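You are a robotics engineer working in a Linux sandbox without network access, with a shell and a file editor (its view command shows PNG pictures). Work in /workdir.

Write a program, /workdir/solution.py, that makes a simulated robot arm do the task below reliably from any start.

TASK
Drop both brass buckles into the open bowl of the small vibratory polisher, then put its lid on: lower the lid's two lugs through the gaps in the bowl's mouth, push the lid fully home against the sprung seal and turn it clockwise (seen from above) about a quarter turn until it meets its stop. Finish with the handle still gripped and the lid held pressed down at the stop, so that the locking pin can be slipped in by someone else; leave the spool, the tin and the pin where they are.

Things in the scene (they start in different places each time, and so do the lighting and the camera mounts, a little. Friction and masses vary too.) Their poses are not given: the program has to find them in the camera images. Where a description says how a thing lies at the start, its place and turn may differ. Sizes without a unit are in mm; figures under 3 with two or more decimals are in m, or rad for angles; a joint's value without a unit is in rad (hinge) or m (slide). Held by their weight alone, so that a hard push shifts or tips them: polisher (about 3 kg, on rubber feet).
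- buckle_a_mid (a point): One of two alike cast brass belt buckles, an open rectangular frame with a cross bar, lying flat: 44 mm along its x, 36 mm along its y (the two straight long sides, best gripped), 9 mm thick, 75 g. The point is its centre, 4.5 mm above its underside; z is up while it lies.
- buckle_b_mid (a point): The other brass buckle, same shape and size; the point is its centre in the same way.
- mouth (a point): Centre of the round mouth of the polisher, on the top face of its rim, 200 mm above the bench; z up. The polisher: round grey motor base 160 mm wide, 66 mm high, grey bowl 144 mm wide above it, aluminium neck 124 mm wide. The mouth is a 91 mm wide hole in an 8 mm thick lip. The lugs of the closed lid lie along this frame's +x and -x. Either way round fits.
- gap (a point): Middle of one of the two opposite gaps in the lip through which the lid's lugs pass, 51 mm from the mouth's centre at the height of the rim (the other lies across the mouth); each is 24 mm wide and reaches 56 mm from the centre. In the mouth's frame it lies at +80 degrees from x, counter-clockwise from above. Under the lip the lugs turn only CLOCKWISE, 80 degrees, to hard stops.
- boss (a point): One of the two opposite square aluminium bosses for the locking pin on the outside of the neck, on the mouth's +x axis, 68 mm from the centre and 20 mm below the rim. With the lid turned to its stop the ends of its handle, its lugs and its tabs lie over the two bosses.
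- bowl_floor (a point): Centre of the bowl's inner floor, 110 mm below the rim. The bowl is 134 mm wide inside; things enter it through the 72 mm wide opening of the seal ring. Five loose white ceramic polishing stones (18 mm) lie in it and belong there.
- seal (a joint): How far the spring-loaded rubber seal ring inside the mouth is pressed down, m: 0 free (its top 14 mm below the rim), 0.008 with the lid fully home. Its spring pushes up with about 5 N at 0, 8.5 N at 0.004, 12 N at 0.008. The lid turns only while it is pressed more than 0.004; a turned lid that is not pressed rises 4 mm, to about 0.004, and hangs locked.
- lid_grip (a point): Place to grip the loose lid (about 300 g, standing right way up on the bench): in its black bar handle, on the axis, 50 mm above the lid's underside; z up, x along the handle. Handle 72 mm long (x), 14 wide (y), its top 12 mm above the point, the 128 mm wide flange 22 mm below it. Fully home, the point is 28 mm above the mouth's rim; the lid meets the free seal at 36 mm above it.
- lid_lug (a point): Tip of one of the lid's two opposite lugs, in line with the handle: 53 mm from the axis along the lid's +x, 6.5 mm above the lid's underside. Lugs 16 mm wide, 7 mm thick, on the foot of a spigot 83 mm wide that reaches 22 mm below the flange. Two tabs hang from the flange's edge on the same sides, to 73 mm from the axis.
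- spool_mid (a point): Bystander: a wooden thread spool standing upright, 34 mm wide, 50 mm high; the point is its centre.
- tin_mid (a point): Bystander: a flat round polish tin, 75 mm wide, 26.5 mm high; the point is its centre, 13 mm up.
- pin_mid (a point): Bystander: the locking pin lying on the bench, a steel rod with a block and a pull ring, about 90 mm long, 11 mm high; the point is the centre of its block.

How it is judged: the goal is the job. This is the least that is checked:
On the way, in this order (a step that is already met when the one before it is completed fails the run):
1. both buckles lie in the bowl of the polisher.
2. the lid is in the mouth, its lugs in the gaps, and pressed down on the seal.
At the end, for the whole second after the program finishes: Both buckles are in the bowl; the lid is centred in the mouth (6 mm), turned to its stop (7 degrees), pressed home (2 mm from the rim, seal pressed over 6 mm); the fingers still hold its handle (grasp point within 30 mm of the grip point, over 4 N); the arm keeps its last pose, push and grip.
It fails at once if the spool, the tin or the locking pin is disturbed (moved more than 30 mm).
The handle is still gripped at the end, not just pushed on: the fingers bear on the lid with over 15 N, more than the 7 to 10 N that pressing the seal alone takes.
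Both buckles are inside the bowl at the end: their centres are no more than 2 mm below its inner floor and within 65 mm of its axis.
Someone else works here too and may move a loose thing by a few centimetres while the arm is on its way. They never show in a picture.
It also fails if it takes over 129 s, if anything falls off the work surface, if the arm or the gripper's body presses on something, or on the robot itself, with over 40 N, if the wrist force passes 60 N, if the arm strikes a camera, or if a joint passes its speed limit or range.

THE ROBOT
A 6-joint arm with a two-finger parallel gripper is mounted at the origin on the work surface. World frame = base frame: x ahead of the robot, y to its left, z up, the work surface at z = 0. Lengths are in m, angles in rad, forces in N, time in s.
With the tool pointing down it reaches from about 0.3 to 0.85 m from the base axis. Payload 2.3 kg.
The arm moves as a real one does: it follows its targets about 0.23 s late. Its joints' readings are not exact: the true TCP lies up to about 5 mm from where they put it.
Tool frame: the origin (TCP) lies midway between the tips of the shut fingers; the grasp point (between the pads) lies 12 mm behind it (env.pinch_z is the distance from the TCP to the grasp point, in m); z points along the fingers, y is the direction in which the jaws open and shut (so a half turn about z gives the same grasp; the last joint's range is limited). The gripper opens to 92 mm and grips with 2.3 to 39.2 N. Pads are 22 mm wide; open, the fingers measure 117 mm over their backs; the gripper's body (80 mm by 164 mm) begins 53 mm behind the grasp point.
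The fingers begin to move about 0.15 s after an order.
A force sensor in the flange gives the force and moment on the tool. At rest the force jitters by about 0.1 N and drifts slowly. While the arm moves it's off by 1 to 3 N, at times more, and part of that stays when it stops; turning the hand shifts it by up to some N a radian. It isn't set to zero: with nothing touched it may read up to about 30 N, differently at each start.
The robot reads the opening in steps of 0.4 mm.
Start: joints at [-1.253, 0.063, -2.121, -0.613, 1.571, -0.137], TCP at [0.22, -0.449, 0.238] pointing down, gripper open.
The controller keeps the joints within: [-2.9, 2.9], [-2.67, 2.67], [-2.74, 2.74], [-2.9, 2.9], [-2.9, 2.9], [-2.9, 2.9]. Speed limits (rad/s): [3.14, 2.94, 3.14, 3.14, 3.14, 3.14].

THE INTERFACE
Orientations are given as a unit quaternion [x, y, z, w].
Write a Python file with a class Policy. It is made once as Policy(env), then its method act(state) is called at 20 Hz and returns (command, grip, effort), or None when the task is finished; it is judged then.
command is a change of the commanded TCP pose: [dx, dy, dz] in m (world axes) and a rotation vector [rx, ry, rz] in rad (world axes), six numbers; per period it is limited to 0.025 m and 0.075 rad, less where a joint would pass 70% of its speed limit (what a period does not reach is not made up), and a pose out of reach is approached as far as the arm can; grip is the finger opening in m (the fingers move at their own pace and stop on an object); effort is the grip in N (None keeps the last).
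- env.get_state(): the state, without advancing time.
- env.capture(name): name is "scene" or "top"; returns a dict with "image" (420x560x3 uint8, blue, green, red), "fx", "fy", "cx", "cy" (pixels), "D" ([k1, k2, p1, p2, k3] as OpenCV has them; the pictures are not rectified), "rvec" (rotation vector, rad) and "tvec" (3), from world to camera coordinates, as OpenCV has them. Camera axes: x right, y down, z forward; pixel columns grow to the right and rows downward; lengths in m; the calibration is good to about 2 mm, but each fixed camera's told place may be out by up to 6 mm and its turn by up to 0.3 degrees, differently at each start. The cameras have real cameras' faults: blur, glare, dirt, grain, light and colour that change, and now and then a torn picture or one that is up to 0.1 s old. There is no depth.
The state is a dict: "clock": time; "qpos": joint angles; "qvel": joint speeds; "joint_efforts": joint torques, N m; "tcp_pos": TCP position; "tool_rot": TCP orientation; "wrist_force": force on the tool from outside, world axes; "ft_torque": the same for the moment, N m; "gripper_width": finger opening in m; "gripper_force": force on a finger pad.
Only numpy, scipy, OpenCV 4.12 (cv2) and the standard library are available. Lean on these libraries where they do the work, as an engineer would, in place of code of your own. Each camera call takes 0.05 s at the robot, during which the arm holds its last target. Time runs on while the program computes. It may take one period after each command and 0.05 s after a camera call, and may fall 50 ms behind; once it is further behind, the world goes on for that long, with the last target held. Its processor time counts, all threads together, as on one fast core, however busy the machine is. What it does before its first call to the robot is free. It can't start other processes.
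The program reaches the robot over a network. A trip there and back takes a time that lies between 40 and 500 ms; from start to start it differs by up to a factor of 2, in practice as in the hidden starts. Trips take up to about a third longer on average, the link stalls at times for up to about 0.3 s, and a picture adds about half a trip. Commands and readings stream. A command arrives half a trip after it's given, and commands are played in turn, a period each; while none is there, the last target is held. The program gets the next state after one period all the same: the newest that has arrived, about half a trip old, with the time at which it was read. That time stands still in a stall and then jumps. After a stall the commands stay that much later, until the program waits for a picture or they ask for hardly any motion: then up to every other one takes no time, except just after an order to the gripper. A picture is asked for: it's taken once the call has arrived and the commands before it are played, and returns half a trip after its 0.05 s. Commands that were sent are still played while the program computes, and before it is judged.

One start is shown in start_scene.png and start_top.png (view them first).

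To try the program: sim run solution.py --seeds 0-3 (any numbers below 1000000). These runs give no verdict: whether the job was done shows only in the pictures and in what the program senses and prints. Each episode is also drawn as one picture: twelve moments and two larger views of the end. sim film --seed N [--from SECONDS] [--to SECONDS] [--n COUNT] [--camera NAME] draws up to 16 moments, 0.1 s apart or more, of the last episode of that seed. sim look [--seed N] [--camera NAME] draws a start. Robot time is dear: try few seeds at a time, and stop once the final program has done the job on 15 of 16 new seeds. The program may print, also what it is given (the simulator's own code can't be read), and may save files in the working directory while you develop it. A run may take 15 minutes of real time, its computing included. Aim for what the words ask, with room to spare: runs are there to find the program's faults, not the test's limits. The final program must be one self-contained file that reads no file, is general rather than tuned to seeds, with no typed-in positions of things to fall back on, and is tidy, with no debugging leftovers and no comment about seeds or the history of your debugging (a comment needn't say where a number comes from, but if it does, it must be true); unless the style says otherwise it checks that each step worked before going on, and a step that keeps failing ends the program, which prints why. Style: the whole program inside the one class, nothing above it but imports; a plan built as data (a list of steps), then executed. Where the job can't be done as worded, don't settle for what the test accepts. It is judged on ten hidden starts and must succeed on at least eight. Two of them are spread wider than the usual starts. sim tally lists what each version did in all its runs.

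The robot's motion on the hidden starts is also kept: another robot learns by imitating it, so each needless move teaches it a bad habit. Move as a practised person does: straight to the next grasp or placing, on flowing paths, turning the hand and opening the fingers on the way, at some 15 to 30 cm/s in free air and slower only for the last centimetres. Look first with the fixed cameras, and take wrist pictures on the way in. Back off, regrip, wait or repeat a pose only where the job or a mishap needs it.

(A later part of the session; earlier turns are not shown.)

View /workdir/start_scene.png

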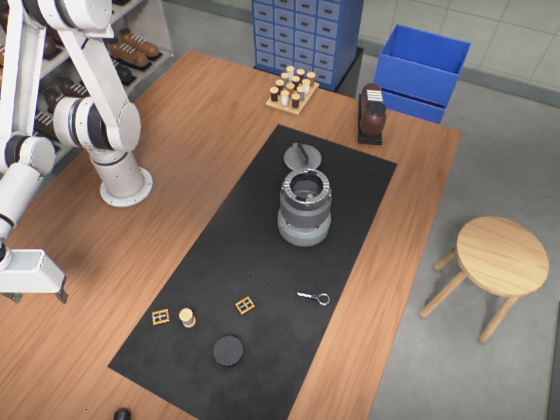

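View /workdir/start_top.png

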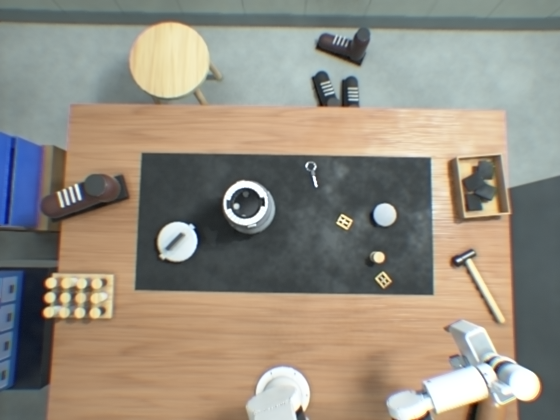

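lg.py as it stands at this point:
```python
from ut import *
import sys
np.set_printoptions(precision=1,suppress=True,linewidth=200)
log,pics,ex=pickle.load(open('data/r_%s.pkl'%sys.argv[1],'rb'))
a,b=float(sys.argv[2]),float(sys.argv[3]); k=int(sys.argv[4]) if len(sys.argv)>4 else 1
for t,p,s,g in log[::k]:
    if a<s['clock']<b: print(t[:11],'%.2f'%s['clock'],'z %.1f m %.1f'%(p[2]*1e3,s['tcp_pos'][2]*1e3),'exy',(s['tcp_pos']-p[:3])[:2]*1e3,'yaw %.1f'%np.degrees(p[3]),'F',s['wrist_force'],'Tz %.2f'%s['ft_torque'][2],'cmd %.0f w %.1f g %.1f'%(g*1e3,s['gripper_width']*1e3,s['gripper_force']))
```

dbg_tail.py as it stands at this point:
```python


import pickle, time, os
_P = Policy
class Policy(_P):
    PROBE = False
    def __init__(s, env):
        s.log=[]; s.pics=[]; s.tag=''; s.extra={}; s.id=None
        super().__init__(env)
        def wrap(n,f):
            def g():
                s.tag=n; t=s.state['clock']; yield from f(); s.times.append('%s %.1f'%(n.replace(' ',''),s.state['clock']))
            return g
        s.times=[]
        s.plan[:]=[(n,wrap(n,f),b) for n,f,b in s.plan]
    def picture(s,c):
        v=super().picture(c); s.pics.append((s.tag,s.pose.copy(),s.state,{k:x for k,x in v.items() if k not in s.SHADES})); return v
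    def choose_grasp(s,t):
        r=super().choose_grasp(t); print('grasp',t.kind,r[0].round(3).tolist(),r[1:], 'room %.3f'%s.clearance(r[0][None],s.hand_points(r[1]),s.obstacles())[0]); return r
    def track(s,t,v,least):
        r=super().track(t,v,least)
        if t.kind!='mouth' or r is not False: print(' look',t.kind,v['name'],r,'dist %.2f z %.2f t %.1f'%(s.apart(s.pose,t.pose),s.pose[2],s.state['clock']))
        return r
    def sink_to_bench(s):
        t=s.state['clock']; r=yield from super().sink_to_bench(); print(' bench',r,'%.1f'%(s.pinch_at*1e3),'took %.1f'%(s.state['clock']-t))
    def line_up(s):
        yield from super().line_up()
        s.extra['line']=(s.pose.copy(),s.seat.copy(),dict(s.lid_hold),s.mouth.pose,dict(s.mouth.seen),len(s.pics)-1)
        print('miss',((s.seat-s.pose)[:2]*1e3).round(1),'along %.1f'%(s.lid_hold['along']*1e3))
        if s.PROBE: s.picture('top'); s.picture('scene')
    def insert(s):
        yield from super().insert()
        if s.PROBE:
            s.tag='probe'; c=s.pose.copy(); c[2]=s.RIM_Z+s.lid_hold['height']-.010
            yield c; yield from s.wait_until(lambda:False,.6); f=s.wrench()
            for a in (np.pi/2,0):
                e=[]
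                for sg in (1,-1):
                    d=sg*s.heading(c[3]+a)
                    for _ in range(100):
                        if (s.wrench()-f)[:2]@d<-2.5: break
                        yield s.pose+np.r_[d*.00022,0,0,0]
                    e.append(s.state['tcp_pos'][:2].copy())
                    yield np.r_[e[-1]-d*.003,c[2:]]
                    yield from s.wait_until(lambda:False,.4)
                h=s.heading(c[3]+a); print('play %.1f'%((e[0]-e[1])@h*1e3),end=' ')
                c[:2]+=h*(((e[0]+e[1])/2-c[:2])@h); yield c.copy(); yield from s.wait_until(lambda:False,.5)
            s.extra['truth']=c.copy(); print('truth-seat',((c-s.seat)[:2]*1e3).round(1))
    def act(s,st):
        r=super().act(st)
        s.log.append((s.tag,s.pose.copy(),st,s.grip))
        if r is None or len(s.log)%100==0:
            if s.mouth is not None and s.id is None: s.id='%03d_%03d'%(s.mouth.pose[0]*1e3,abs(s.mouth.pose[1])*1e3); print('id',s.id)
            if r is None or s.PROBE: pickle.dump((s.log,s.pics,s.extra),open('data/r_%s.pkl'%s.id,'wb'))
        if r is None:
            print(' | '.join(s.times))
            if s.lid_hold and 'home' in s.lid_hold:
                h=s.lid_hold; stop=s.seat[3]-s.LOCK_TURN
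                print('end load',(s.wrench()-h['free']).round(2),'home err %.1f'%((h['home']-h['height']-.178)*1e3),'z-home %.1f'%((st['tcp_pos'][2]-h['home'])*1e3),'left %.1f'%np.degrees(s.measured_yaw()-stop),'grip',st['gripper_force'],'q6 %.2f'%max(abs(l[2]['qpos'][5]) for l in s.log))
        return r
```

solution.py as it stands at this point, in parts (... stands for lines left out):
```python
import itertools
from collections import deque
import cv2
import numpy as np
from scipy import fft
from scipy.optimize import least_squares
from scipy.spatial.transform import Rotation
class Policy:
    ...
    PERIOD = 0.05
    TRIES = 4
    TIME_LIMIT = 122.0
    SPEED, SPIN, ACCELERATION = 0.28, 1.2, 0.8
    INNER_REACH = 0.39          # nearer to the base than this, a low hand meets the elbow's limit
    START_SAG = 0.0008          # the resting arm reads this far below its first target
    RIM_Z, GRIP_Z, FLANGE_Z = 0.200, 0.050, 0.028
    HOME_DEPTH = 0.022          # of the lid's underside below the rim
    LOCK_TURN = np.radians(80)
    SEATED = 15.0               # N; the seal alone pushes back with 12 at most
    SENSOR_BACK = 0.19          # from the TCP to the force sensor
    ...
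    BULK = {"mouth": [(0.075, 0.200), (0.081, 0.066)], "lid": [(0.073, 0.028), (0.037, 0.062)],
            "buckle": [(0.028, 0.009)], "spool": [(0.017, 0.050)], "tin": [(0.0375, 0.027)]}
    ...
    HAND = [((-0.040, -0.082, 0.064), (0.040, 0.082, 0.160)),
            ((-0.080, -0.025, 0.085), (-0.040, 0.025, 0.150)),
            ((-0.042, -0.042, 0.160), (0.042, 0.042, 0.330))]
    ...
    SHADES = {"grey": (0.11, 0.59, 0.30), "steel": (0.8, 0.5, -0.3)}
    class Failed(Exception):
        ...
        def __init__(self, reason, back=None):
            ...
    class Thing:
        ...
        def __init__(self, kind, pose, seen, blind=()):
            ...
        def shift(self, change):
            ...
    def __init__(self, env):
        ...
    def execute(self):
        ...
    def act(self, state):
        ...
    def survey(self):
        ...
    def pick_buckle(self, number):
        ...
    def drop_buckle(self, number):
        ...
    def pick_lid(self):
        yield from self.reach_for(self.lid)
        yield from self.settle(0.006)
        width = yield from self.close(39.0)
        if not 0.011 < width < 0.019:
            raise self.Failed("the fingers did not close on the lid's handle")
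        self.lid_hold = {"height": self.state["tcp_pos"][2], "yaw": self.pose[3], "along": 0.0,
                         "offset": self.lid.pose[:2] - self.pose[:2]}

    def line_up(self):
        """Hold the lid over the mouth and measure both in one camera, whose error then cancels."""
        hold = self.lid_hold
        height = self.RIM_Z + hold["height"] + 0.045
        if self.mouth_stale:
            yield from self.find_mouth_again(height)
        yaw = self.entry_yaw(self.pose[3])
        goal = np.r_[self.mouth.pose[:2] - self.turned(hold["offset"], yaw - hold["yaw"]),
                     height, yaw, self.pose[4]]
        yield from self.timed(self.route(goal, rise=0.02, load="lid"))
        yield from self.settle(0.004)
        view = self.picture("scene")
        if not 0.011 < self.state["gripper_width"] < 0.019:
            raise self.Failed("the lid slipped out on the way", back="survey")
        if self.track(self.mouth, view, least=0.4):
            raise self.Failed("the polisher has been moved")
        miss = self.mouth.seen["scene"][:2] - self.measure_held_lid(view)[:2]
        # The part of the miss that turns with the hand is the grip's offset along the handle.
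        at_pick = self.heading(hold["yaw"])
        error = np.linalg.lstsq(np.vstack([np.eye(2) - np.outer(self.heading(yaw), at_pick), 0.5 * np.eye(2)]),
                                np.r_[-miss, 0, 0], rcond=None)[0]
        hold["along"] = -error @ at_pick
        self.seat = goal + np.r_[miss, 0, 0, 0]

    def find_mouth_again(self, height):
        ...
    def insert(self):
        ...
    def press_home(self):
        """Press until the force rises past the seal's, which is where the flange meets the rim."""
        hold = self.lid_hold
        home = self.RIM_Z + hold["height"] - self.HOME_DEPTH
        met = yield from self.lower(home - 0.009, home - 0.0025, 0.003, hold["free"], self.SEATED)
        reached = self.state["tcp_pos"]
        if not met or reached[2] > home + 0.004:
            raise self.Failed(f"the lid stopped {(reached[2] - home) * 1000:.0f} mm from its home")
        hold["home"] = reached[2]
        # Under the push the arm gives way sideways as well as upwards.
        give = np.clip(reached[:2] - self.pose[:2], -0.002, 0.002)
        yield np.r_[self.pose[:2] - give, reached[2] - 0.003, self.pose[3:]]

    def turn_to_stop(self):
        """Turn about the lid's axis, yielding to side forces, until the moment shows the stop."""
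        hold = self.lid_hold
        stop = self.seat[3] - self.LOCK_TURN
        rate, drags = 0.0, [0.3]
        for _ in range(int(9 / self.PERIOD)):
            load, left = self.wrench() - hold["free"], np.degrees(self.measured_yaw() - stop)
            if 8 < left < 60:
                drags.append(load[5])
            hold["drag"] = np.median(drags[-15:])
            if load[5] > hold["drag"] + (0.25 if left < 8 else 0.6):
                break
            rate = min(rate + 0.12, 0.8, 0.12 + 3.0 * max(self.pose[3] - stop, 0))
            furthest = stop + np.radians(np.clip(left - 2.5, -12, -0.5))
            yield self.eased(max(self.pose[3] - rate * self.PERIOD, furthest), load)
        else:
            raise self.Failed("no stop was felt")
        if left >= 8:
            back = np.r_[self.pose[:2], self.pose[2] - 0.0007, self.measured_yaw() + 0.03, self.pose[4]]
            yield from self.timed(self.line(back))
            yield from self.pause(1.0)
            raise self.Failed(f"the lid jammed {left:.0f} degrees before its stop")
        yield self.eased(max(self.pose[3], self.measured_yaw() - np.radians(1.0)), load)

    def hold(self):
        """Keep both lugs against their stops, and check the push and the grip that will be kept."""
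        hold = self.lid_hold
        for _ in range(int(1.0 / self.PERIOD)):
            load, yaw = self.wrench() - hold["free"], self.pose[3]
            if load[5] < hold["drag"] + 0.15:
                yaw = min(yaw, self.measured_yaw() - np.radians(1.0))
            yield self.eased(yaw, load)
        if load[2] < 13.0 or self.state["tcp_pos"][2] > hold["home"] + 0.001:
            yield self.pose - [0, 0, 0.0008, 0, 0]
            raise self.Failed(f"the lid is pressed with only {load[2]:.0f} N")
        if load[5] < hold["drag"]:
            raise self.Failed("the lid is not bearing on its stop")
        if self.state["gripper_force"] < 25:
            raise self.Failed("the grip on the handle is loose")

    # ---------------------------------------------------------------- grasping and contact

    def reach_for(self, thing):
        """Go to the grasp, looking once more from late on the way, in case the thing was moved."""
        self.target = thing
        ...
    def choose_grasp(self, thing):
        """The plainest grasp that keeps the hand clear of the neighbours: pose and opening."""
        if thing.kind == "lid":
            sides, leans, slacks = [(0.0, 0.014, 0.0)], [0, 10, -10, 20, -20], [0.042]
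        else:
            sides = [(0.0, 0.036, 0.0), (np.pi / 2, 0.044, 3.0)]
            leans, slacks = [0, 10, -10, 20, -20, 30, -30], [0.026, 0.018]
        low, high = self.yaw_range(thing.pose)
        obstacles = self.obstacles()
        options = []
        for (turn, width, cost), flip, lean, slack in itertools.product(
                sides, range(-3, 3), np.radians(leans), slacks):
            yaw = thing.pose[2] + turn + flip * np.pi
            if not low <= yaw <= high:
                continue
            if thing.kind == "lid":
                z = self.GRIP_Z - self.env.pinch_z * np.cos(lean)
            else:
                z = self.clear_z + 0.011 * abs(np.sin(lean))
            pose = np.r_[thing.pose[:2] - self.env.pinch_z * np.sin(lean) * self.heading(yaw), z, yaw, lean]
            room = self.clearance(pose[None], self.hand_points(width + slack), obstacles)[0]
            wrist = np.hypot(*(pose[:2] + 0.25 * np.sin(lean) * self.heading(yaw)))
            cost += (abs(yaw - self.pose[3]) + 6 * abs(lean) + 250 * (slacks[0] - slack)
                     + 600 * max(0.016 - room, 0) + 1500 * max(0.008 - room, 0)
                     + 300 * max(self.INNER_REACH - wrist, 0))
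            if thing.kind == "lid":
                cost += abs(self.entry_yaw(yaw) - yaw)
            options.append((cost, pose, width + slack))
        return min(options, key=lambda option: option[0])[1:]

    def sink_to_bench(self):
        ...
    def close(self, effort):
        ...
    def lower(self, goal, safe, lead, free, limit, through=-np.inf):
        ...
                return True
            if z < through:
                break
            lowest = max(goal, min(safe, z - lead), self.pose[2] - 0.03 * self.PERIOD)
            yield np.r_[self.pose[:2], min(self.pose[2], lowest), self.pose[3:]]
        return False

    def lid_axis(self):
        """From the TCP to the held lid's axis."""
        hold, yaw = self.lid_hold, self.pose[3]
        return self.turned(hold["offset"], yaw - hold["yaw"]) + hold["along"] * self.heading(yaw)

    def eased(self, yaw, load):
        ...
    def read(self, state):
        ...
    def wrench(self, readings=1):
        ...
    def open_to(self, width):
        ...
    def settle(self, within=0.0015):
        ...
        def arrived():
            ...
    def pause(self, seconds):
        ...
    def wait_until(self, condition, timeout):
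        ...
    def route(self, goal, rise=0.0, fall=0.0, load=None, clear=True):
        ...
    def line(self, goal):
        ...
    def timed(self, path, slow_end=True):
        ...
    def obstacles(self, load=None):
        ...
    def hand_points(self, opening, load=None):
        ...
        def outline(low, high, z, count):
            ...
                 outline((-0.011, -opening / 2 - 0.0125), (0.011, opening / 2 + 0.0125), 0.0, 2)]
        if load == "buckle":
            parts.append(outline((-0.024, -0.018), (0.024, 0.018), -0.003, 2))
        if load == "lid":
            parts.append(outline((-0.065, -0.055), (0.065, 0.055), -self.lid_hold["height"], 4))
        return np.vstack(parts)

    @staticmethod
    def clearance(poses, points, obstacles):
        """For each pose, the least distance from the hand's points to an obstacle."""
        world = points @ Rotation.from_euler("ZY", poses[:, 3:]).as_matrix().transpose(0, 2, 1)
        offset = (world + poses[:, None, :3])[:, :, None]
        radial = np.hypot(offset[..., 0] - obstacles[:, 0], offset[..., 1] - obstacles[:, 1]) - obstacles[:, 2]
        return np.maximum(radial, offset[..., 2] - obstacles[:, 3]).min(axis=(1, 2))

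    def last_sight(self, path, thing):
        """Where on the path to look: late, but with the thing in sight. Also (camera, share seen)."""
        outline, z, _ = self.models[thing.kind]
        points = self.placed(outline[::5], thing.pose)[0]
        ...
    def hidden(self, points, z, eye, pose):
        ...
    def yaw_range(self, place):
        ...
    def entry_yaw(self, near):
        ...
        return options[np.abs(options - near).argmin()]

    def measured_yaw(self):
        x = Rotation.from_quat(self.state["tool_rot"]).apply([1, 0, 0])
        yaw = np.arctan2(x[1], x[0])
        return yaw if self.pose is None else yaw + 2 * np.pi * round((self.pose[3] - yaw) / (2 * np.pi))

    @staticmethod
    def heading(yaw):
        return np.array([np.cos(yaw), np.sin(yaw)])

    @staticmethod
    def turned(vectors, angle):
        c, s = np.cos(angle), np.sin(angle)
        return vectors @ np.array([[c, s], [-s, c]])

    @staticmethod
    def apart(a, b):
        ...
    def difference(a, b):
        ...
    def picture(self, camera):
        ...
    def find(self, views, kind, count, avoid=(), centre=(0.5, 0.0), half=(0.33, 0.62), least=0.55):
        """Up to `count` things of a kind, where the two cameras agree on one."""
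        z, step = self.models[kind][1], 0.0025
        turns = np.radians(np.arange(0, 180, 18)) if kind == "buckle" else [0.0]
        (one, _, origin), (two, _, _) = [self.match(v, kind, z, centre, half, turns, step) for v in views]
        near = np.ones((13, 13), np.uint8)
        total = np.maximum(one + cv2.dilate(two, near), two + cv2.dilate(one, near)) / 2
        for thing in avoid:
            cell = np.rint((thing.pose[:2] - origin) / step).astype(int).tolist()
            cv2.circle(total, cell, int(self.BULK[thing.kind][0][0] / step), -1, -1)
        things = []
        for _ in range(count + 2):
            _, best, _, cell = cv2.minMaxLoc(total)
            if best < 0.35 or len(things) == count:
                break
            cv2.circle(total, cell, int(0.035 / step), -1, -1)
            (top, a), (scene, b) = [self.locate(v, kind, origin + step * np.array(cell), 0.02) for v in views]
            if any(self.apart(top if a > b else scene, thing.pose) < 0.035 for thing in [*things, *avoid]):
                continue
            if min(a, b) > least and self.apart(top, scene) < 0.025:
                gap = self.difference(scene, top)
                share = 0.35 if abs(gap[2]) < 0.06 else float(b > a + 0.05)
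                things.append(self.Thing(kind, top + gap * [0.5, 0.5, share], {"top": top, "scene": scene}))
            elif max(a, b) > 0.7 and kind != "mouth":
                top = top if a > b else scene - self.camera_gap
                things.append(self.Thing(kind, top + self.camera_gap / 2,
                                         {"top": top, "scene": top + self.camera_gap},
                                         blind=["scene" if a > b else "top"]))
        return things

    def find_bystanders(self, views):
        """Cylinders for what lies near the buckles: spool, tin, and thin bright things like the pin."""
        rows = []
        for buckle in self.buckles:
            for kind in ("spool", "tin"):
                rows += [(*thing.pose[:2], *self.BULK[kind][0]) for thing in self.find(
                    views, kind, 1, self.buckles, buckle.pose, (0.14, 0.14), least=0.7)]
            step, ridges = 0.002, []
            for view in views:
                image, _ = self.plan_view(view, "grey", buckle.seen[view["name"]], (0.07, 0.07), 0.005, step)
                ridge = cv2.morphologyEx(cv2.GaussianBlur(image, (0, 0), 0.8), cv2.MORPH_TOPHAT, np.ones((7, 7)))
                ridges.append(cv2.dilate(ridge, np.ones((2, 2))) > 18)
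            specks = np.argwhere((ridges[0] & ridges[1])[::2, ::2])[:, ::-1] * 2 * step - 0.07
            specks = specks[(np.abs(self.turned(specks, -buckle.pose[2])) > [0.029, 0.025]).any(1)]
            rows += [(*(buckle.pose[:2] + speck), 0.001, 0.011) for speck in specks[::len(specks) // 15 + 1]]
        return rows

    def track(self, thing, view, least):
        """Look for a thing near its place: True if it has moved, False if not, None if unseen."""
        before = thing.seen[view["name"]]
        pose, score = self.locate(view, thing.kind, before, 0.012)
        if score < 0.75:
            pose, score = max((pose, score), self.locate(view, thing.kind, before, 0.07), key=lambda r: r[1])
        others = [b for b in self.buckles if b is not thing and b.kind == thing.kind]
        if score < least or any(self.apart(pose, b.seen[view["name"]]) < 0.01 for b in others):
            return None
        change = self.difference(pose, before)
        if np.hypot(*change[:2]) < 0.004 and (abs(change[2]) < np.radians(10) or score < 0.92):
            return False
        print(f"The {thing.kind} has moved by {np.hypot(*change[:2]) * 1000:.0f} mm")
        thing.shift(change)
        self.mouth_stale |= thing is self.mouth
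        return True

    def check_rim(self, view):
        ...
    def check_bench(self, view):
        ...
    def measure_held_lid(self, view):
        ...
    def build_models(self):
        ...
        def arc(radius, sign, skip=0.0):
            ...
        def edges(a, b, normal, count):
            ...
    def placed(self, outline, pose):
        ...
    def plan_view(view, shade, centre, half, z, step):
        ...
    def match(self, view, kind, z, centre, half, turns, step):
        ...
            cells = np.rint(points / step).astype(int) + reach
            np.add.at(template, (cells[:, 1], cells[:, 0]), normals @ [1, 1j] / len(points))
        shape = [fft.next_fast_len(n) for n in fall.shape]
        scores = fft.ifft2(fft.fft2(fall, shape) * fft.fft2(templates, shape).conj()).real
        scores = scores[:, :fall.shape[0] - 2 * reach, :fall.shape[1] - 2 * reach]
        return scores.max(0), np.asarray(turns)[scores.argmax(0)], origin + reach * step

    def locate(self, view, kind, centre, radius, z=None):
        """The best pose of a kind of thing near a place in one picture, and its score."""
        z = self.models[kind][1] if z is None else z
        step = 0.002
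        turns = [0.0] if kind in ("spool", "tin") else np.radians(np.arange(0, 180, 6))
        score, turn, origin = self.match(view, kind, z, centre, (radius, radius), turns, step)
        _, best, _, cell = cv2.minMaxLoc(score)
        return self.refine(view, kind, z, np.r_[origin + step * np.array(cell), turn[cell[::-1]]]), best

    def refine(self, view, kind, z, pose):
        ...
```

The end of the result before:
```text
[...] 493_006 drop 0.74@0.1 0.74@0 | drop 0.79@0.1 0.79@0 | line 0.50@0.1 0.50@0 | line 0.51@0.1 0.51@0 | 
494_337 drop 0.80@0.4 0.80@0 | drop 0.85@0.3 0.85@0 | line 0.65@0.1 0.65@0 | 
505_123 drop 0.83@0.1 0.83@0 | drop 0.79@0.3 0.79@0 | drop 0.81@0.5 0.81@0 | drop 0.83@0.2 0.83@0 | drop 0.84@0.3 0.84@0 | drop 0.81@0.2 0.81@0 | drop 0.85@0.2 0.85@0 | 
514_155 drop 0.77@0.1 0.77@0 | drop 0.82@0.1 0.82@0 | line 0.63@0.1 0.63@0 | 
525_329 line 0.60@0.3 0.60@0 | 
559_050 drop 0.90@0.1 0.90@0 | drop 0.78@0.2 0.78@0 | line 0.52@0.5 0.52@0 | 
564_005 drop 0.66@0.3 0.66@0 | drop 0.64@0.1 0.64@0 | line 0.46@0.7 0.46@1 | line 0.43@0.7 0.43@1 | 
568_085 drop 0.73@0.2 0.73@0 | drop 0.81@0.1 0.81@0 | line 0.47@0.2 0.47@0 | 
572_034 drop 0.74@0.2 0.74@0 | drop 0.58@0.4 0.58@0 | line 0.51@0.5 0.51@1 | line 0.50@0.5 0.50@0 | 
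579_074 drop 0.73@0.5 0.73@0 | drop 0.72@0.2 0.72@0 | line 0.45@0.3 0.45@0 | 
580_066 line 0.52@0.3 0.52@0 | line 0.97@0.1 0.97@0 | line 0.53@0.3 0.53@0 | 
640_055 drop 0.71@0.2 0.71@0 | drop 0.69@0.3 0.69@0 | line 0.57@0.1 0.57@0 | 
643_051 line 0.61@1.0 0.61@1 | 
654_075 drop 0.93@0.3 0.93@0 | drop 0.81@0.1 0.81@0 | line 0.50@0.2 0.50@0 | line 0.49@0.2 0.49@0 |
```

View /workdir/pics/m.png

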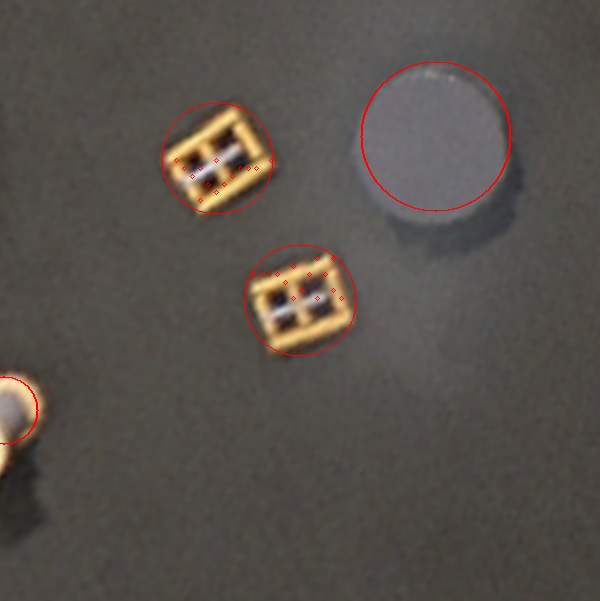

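```bash
cd /workdir; python3 lg.py 579_074 24 35 6 | cut -c1-100; ls -la data/r_579*
```

```text
pick lid 24.03 z 38.5 m 38.8 exy [ 0.2 -0.5] yaw -56.8 F [ 7.  22.7 21.1] Tz -0.67 cmd 0 w 53.9 g 0.
pick lid 24.35 z 38.5 m 38.5 exy [ 0.1 -0.5] yaw -56.8 F [ 9.3 23.8 21.4] Tz -0.65 cmd 0 w 14.6 g 2.
line lid up 24.62 z 59.6 m 38.6 exy [ 0.2 -0.4] yaw -56.8 F [ 5.9 22.2 21.7] Tz -0.67 cmd 0 w 13.8 g
line lid up 24.89 z 137.9 m 38.6 exy [-1.4  5.9] yaw -53.9 F [ 6.1 22.2 21.7] Tz -0.67 cmd 0 w 13.8 
line lid up 25.23 z 217.0 m 56.2 exy [-7.9 29.4] yaw -43.3 F [ 6.5 23.1 17.1] Tz -0.65 cmd 0 w 13.8 
line lid up 25.38 z 280.2 m 86.3 exy [-18.7  72. ] yaw -24.0 F [ 6.3 21.9 17.5] Tz -0.65 cmd 0 w 13.
line lid up 25.83 z 313.1 m 199.8 exy [-22.1  98.3] yaw -3.6 F [ 6.9 22.8 18.7] Tz -0.59 cmd 0 w 13.
line lid up 26.13 z 326.7 m 251.6 exy [-27.6 113.9] yaw 16.8 F [ 6.2 22.9 18.1] Tz -0.48 cmd 0 w 13.
line lid up 26.41 z 322.4 m 296.0 exy [-28.1 117.1] yaw 36.4 F [ 5.9 23.7 17.8] Tz -0.25 cmd 0 w 13.
line lid up 26.74 z 305.9 m 322.0 exy [-21.9  90.1] yaw 47.0 F [ 6.9 24.  17.9] Tz 0.03 cmd 0 w 13.8
line lid up 27.03 z 289.1 m 327.1 exy [-12.9  53.2] yaw 50.2 F [ 6.7 23.1 17.9] Tz 0.30 cmd 0 w 13.8
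line lid up 27.33 z 283.6 m 316.9 exy [-4.7 19.5] yaw 50.3 F [ 6.6 22.2 19.7] Tz 0.48 cmd 0 w 13.8 g
line lid up 27.64 z 283.6 m 298.3 exy [-1.1  4.1] yaw 50.3 F [ 7.3 21.4 18.1] Tz 0.55 cmd 0 w 13.8 g
insert lid 28.48 z 277.0 m 283.7 exy [-0.  -1.4] yaw 50.3 F [ 6.4 22.4 18.6] Tz 0.53 cmd 0 w 13.8 g 
insert lid 28.81 z 251.0 m 283.6 exy [-0.8 -5.2] yaw 50.3 F [ 6.3 22.2 18.7] Tz 0.54 cmd 0 w 13.8 g 
insert lid 29.10 z 239.6 m 277.7 exy [ 0.2 -5.1] yaw 50.3 F [ 7.  22.1 18.8] Tz 0.55 cmd 0 w 13.8 g 
insert lid 29.43 z 236.6 m 251.7 exy [-0.1 -1.1] yaw 50.3 F [ 7.4 22.7 17.6] Tz 0.56 cmd 0 w 13.8 g 
insert lid 29.73 z 236.6 m 240.9 exy [ 0.2 -0.6] yaw 50.3 F [ 6.7 22.2 17.7] Tz 0.56 cmd 0 w 13.8 g 
insert lid 30.03 z 233.6 m 237.1 exy [ 0.3 -0.5] yaw 50.3 F [ 7.2 22.  17.8] Tz 0.55 cmd 0 w 13.8 g 
insert lid 30.28 z 233.2 m 236.7 exy [ 0.3 -0.5] yaw 50.3 F [ 6.4 22.  18. ] Tz 0.55 cmd 0 w 13.8 g 
insert lid 30.63 z 230.0 m 233.6 exy [ 0.1 -0.5] yaw 50.3 F [ 7.2 21.9 17.3] Tz 0.56 cmd 0 w 13.8 g 
insert lid 30.93 z 229.4 m 232.9 exy [ 0.3 -0.5] yaw 50.3 F [ 7.3 22.6 17.7] Tz 0.57 cmd 0 w 13.8 g 
press lid h 31.20 z 220.4 m 230.0 exy [ 0.  -0.5] yaw 50.3 F [ 7.4 23.  17.9] Tz 0.57 cmd 0 w 13.8 g
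press lid h 31.52 z 214.1 m 229.2 exy [ 0.4 -0.5] yaw 50.3 F [ 7.6 22.7 17.6] Tz 0.56 cmd 0 w 13.8 g
press lid h 31.82 z 214.1 m 221.3 exy [ 0.6 -0.5] yaw 50.3 F [ 3.9 22.5 25.7] Tz 0.61 cmd 0 w 13.8 g
press lid h 32.12 z 213.4 m 216.4 exy [ 1.1 -0.4] yaw 50.3 F [-0.  21.1 32.6] Tz 0.55 cmd 0 w 13.8 g
press lid h 32.41 z 213.4 m 216.4 exy [ 1.3 -0.4] yaw 50.3 F [-1.1 21.2 33.5] Tz 0.54 cmd 0 w 13.8 g
turn lid 32.72 z 213.4 m 216.3 exy [ 3.1 -0.7] yaw 45.2 F [-1.7 21.4 35.6] Tz 0.56 cmd 0 w 13.8 g 39
turn lid 33.02 z 213.4 m 216.3 exy [ 3.1 -0.1] yaw 31.7 F [-0.2 20.2 37.8] Tz 0.65 cmd 0 w 13.8 g 39
turn lid 33.31 z 213.4 m 216.6 exy [2.7 0.3] yaw 17.9 F [ 6.  19.1 33.7] Tz 0.76 cmd 0 w 13.8 g 39.1
turn lid 33.62 z 213.4 m 216.5 exy [2.5 0.8] yaw 4.2 F [ 6.6 20.4 34. ] Tz 0.64 cmd 0 w 13.8 g 39.1
turn lid 33.91 z 213.4 m 216.4 exy [2.5 1.3] yaw -9.6 F [ 6.  19.9 34.1] Tz 0.49 cmd 0 w 13.8 g 39.0
turn lid 34.23 z 213.4 m 216.4 exy [2.6 1.7] yaw -22.4 F [ 5.9 21.4 33.7] Tz 0.26 cmd 0 w 13.8 g 39.
turn lid 34.52 z 213.4 m 216.4 exy [2.8 1.4] yaw -28.4 F [ 5.9 20.9 33.1] Tz 0.09 cmd 0 w 13.8 g 39.
turn lid 34.83 z 213.4 m 216.4 exy [2.8 1. ] yaw -30.2 F [ 6.9 21.3 33.2] Tz -0.05 cmd 0 w 13.8 g 39
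-rw-r--r-- 1 agent agent 6036166 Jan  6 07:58 data/r_579_074.pkl
```

```bash
cd /workdir; python3 - <<'E'
s=open('solution.py').read()
def rep(a,b):
    global s
    assert s.count(a)>=1,a
    s=s.replace(a,b)
def between(a,b,new):
    global s
    i=s.index(a); j=s.index(b,i); s=s[:i]+new+s[j:]
between("    def turn_to_stop","        if self.state[\"gripper_force\"] < 25",'''    def turn_to_stop(self):
        """Turn about the lid's axis, yielding to side forces, until the moment shows the stop."""
        hold = self.lid_hold
        stop = self.seat[3] - self.LOCK_TURN
        rate, samples = 0.0, hold.setdefault("samples", [])
        hold.setdefault("drag", [0.0, 0.4])
        for _ in range(int(9 / self.PERIOD)):
            load, left, excess = self.turning_load()
            if excess > (0.25 if left < 3 else 0.6):
                break
            # Friction plus the sensor's shift with the hand's turn make a straight line.
            if 7 < left < 70 and excess > -0.5:
                samples.append((left, load[5]))
                angles, moments = np.transpose(samples[-30:])
                hold["drag"] = (np.polyfit(angles, moments, 1) if np.ptp(angles) > 15
                                else [0.0, max(np.median(moments), 0.2)])
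            rate = min(rate + 0.12, 0.8, 0.12 + 3.0 * max(self.pose[3] - stop, 0))
            furthest = stop + np.radians(np.clip(left - 2.5, -12, -0.5))
            yield self.eased(max(self.pose[3] - rate * self.PERIOD, furthest), load)
        else:
            raise self.Failed("no stop was felt")
        if left > 7:
            back = np.r_[self.pose[:2], self.pose[2] - 0.0007, self.measured_yaw() + 0.03, self.pose[4]]
            yield from self.timed(self.line(back))
            yield from self.pause(1.0)
            raise self.Failed(f"the lid jammed {left:.0f} degrees before its stop")
        yield self.eased(max(self.pose[3], self.measured_yaw() - np.radians(1.8)), load)

    def hold(self):
        """Keep the lugs against their stops, and check the push and the grip that will be kept."""
        for _ in range(int(0.9 / self.PERIOD)):
            load, _, excess = self.turning_load(3)
            yaw = self.pose[3] if excess > 0.12 else min(self.pose[3], self.measured_yaw() - np.radians(1))
            yield self.eased(yaw, load)
        if load[2] < 12.5 or self.state["tcp_pos"][2] > self.lid_hold["home"] + 0.001:
            yield self.pose - [0, 0, 0.0008, 0, 0]
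            raise self.Failed(f"the lid is pressed with only {load[2]:.0f} N")
        if excess < 0.08:
            raise self.Failed("the lid is not bearing on its stop")
''')
rep("    def lid_axis(",'''    def turning_load(self, readings=1):
        """The wrench on the lid, the degrees left to its stop, and the moment beyond plain drag."""
        load = self.wrench(readings) - self.lid_hold["free"]
        left = np.degrees(self.measured_yaw() - self.seat[3] + self.LOCK_TURN)
        return load, left, load[5] - np.polyval(self.lid_hold["drag"], left)

    def lid_axis(''')
rep('''        rate, samples = 0.0, hold.setdefault("samples", [])
        hold.setdefault("drag", [0.0, 0.4])
''','''        rate, samples = 0.0, []
''')
rep("if 7 < left < 70 and excess > -0.5:","if 7 < left < 70 and self.state[\"qvel\"][5] > 0.05:")
rep('''"along": 0.0,
                         "offset": self.lid.pose[:2] - self.pose[:2]}''','''"along": 0.0,
                         "offset": self.lid.pose[:2] - self.pose[:2], "drag": [0.0, 0.4]}''')
rep("reached[2] - 0.003,","reached[2] - 0.0034,")
rep('''            specks = specks[(np.abs(self.turned(specks, -buckle.pose[2])) > [0.029, 0.025]).any(1)]
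            rows += [(*(buckle.pose[:2] + speck), 0.001, 0.011) for speck in specks[::len(specks) // 15 + 1]]
''','''            specks += buckle.pose[:2]
            for other in self.buckles:
                local = self.turned(specks - other.pose[:2], -other.pose[2])
                specks = specks[(np.abs(local) > [0.030, 0.026]).any(1)]
            rows += [(*speck, 0.001, 0.011) for speck in specks[::len(specks) // 15 + 1]]
''')
between("        pose, score = self.locate(view, thing.kind, before, 0.012)","        change = self.difference",'''        twins = [b.seen[view["name"]] for b in self.buckles if b is not thing and b.kind == thing.kind]
        pose, score = self.locate(view, thing.kind, before, 0.012)
        if score < 0.75:
            far_pose, far_score = self.locate(view, thing.kind, before, 0.07, avoid=twins)
            if far_score > score + 0.12:
                pose, score = far_pose, far_score
        if score < least:
            return None
''')
rep("def locate(self, view, kind, centre, radius, z=None):","def locate(self, view, kind, centre, radius, z=None, avoid=()):")
rep('''(radius, radius), turns, step)
''','''(radius, radius), turns, step)
        for place in avoid:
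            self.blank(score, origin, step, place, 0.03)
''')
rep('''            cell = np.rint((thing.pose[:2] - origin) / step).astype(int).tolist()
            cv2.circle(total, cell, int(self.BULK[thing.kind][0][0] / step), -1, -1)
''','''            self.blank(total, origin, step, thing.pose, self.BULK[thing.kind][0][0])
''')
rep('''            cv2.circle(total, cell, int(0.035 / step), -1, -1)
            (top, a), (scene, b) = [self.locate(v, kind, origin + step * np.array(cell), 0.02) for v in views]
''','''            place = origin + step * np.array(cell)
            self.blank(total, origin, step, place, 0.035)
            (top, a), (scene, b) = [self.locate(view, kind, place, 0.02) for view in views]
''')
rep("    def locate(",'''    @staticmethod
    def blank(score, origin, step, place, radius):
        cell = np.rint((place[:2] - origin) / step).astype(int).tolist()
        cv2.circle(score, cell, int(radius / step), -1, -1)

    def locate(''')
rep('''self.track(self.mouth, view, least=0.4)''','''self.track(self.mouth, view, least=0.45)''')
rep('''            room = self.clearance(pose[None], self.hand_points(width + slack), obstacles)[0]
''','''            points = self.hand_points(width + slack)
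            upright = np.r_[thing.pose[:2], z * (thing.kind == "lid"), yaw, 0.0]
            room = min(self.clearance(pose[None], points, obstacles)[0],
                       self.clearance(upright[None], points[points[:, 2] == 0], obstacles)[0])
''')
open('solution.py','w').write(s)
d=open('dbg_tail.py').read()
d=d.replace("'left %.1f'%","'excess %.2f'%s.turning_load()[2],'drag',np.round(h['drag'],3),'left %.1f'%")
open('dbg_tail.py','w').write(d)
E
cat solution.py dbg_tail.py > dbg.py; sim run dbg.py --seeds 200,205,206-209 | grep -v drawn
```

```text
seed 200: ran (38.99 s, 1.57 s of it while the program computed)
  peaks (forces smoothed over 0.04 s; joint_speed as a share of its limit): {'wrist_N': 19.02, 'joint_speed': 0.46}
  printed:
    grasp buckle [0.536, -0.424, 0.002, -2.363, 0.0] (0.06999999999999999,) room 0.027
     look buckle scene False dist 0.06 z 0.10 t 4.2
     bench None -1.0 took 1.7
    id 579_074
    grasp buckle [0.708, -0.109, 0.001, -0.167, -0.175] (0.062,) room 0.017
     look buckle scene False dist 0.01 z 0.12 t 15.0
     bench None -1.0 took 0.7
    grasp lid [0.521, 0.314, 0.039, -0.991, 0.0] (0.056,) room 0.111
     look lid scene False dist 0.00 z 0.10 t 23.3
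     look mouth scene None dist 0.00 z 0.28 t 29.5
    miss [0.9 4.9] along -2.5
    Done: the lid is held home at its stop.
    survey 0.9 | pickfirstbuckle 7.9 | dropfirstbuckle 12.3 | picksecondbuckle 17.7 | dropsecondbuckle 21.2 | picklid 25.7 | linelidup 29.5 | insertlid 32.0 | presslidhome 33.6 | turnlid 36.4 | holdlid 37.3
    end load [-5.310e+00 -4.660e+00  1.749e+01  1.000e-02  1.210e+00 -2.400e-01] home err -0.2 z-home -0.2 excess 0.53 drag [ 0.013 -0.763] left -0.8 grip 39.604332447052 q6 2.37
seed 205: ran (35.28 s, 0.32 s of it while the program computed)
  peaks (forces smoothed over 0.04 s; joint_speed as a share of its limit): {'wrist_N': 18.77, 'joint_speed': 0.4}; upsets: ['buckle_a was moved 21 mm at 2.9 s']
  printed:
    grasp buckle [0.488, -0.294, 0.002, -1.216, 0.0] (0.05399999999999999,) room 0.013
     look buckle scene False dist 0.06 z 0.10 t 3.2
     bench None -1.0 took 1.7
    id 559_050
    grasp buckle [0.558, -0.252, -0.0, -0.966, 0.0] (0.062,) room 0.037
    The buckle has moved by 21 mm
     look buckle scene True dist 0.02 z 0.07 t 12.4
    grasp buckle [0.556, -0.274, -0.0, -0.963, 0.0] (0.062,) room 0.032
     bench None -1.0 took 0.6
    grasp lid [0.546, 0.23, 0.039, 0.055, 0.0] (0.056,) room 0.118
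     look lid scene False dist 0.00 z 0.10 t 20.5
    miss [-1.   0.1] along -0.7
    Done: the lid is held home at its stop.
    survey 0.8 | pickfirstbuckle 6.8 | dropfirstbuckle 10.3 | picksecondbuckle 14.8 | dropsecondbuckle 18.4 | picklid 22.8 | linelidup 26.3 | insertlid 28.9 | presslidhome 30.0 | turnlid 32.7 | holdlid 33.6
    end load [-3.39 -6.23 17.46  0.07  0.78  0.68] home err -0.1 z-home -0.2 excess 0.58 drag [0.003 0.1  ] left -0.7 grip 39.63364899158478 q6 1.11
seed 206: ran (36.07 s, 0.98 s of it while the program computed)
  peaks (forces smoothed over 0.04 s; joint_speed as a share of its limit): {'wrist_N': 19.31, 'joint_speed': 0.35}; upsets: ['buckle_a was moved 22 mm at 7.7 s']
  printed:
    grasp buckle [0.541, -0.403, 0.002, -2.083, 0.0] (0.062,) room 0.039
     look buckle scene False dist 0.06 z 0.10 t 3.2
     bench None -1.0 took 1.4
    id 509_014
    grasp buckle [0.618, -0.179, -0.0, -2.439, 0.0] (0.062,) room 0.037
    The buckle has moved by 22 mm
     look buckle scene True dist 0.00 z 0.15 t 11.9
    grasp buckle [0.611, -0.158, -0.0, -2.424, 0.0] (0.062,) room 0.034
     bench None -1.0 took 0.6
    grasp lid [0.512, 0.201, 0.039, 0.756, 0.0] (0.056,) room 0.028
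     look lid scene False dist 0.00 z 0.10 t 21.3
    miss [-1.7  1.2] along -0.6
    Done: the lid is held home at its stop.
    survey 0.9 | pickfirstbuckle 6.6 | dropfirstbuckle 10.2 | picksecondbuckle 14.5 | dropsecondbuckle 17.6 | picklid 23.4 | linelidup 27.1 | insertlid 29.4 | presslidhome 30.4 | turnlid 33.6 | holdlid 34.5
    end load [-1.12 -2.58 14.17 -0.46  0.05  2.1 ] home err -0.3 z-home 0.1 excess 0.93 drag [-0.011  1.135] left -2.9 grip 40.50849258899689 q6 2.32
seed 207: ran (35.46 s, 0.54 s of it while the program computed)
  peaks (forces smoothed over 0.04 s; joint_speed as a share of its limit): {'wrist_N': 19.87, 'joint_speed': 0.5}; upsets: ['buckle_a was moved 16 mm at 3.2 s']
  printed:
    grasp buckle [0.412, -0.289, 0.002, -0.621, 0.0] (0.062,) room 0.039
     look buckle scene False dist 0.01 z 0.06 t 3.2
     bench None -1.0 took 1.6
    id 568_005
    grasp buckle [0.678, -0.236, 0.001, -1.563, 0.175] (0.062,) room 0.019
    The buckle has moved by 16 mm
     look buckle scene True dist 0.03 z 0.10 t 11.9
    grasp buckle [0.694, -0.234, 0.001, -1.56, 0.175] (0.062,) room 0.019
     bench None -1.0 took 0.7
    grasp lid [0.362, 0.251, 0.039, -0.446, 0.0] (0.056,) room 0.183
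     look lid scene False dist 0.01 z 0.10 t 20.0
    miss [-1.2  3.7] along -1.8
    Done: the lid is held home at its stop.
    survey 0.9 | pickfirstbuckle 6.5 | dropfirstbuckle 10.0 | picksecondbuckle 14.6 | dropsecondbuckle 17.9 | picklid 22.2 | linelidup 25.9 | insertlid 28.4 | presslidhome 29.9 | turnlid 32.9 | holdlid 33.8
    end load [ 2.46 -6.41 14.89  0.02  0.63  0.82] home err -0.6 z-home -0.2 excess 0.45 drag [-0.001  0.369] left -1.7 grip 39.35928225517273 q6 1.66
seed 208: ran (34.93 s, 0.6 s of it while the program computed)
  peaks (forces smoothed over 0.04 s; joint_speed as a share of its limit): {'wrist_N': 18.15, 'joint_speed': 0.47}
  printed:
    grasp buckle [0.596, -0.356, 0.002, -2.532, 0.0] (0.062,) room 0.045
     look buckle scene False dist 0.07 z 0.10 t 3.2
     bench None -1.0 took 1.4
    id 597_078
    grasp buckle [0.612, -0.188, -0.0, -1.3, 0.0] (0.062,) room 0.060
     look buckle scene False dist 0.01 z 0.08 t 12.3
     bench None -1.0 took 0.5
    grasp lid [0.469, 0.357, 0.039, 1.4, 0.0] (0.056,) room 0.147
     look lid scene False dist 0.00 z 0.10 t 20.7
    miss [-4.2  1.7] along -0.2
    Done: the lid is held home at its stop.
    survey 0.6 | pickfirstbuckle 6.4 | dropfirstbuckle 10.1 | picksecondbuckle 14.5 | dropsecondbuckle 17.7 | picklid 22.8 | linelidup 25.9 | insertlid 28.1 | presslidhome 29.7 | turnlid 32.5 | holdlid 33.4
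    end load [ -0.26 -10.98  16.19   0.59   0.72   0.73] home err -0.3 z-home 0.0 excess 0.51 drag [-0.     0.219] left -0.6 grip 39.30059731006622 q6 2.55
seed 209: ran (39.61 s, 0.6 s of it while the program computed)
  peaks (forces smoothed over 0.04 s; joint_speed as a share of its limit): {'wrist_N': 22.68, 'joint_speed': 0.44}
  printed:
    grasp buckle [0.61, -0.337, 0.002, -0.923, 0.0] (0.062,) room 0.057
     look buckle scene False dist 0.05 z 0.08 t 3.8
     bench None -1.0 took 1.6
    id 419_265
    grasp buckle [0.68, -0.196, -0.0, -2.13, 0.0] (0.062,) room 0.035
     look buckle scene False dist 0.06 z 0.09 t 14.7
     bench None -1.0 took 0.8
    grasp lid [0.639, 0.055, 0.039, 0.589, 0.0] (0.056,) room 0.086
     look lid scene False dist 0.01 z 0.10 t 24.7
    miss [ 1.1 -1. ] along 0.0
    Done: the lid is held home at its stop.
    survey 0.9 | pickfirstbuckle 7.4 | dropfirstbuckle 11.9 | picksecondbuckle 17.4 | dropsecondbuckle 21.6 | picklid 27.1 | linelidup 30.7 | insertlid 33.2 | presslidhome 34.4 | turnlid 37.0 | holdlid 38.0
    end load [-4.77 -4.05 21.7  -0.62  1.54  0.3 ] home err -0.1 z-home -0.1 excess 0.29 drag [0.004 0.013] left 0.5 grip 39.599658250808716 q6 2.55
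6 run
```

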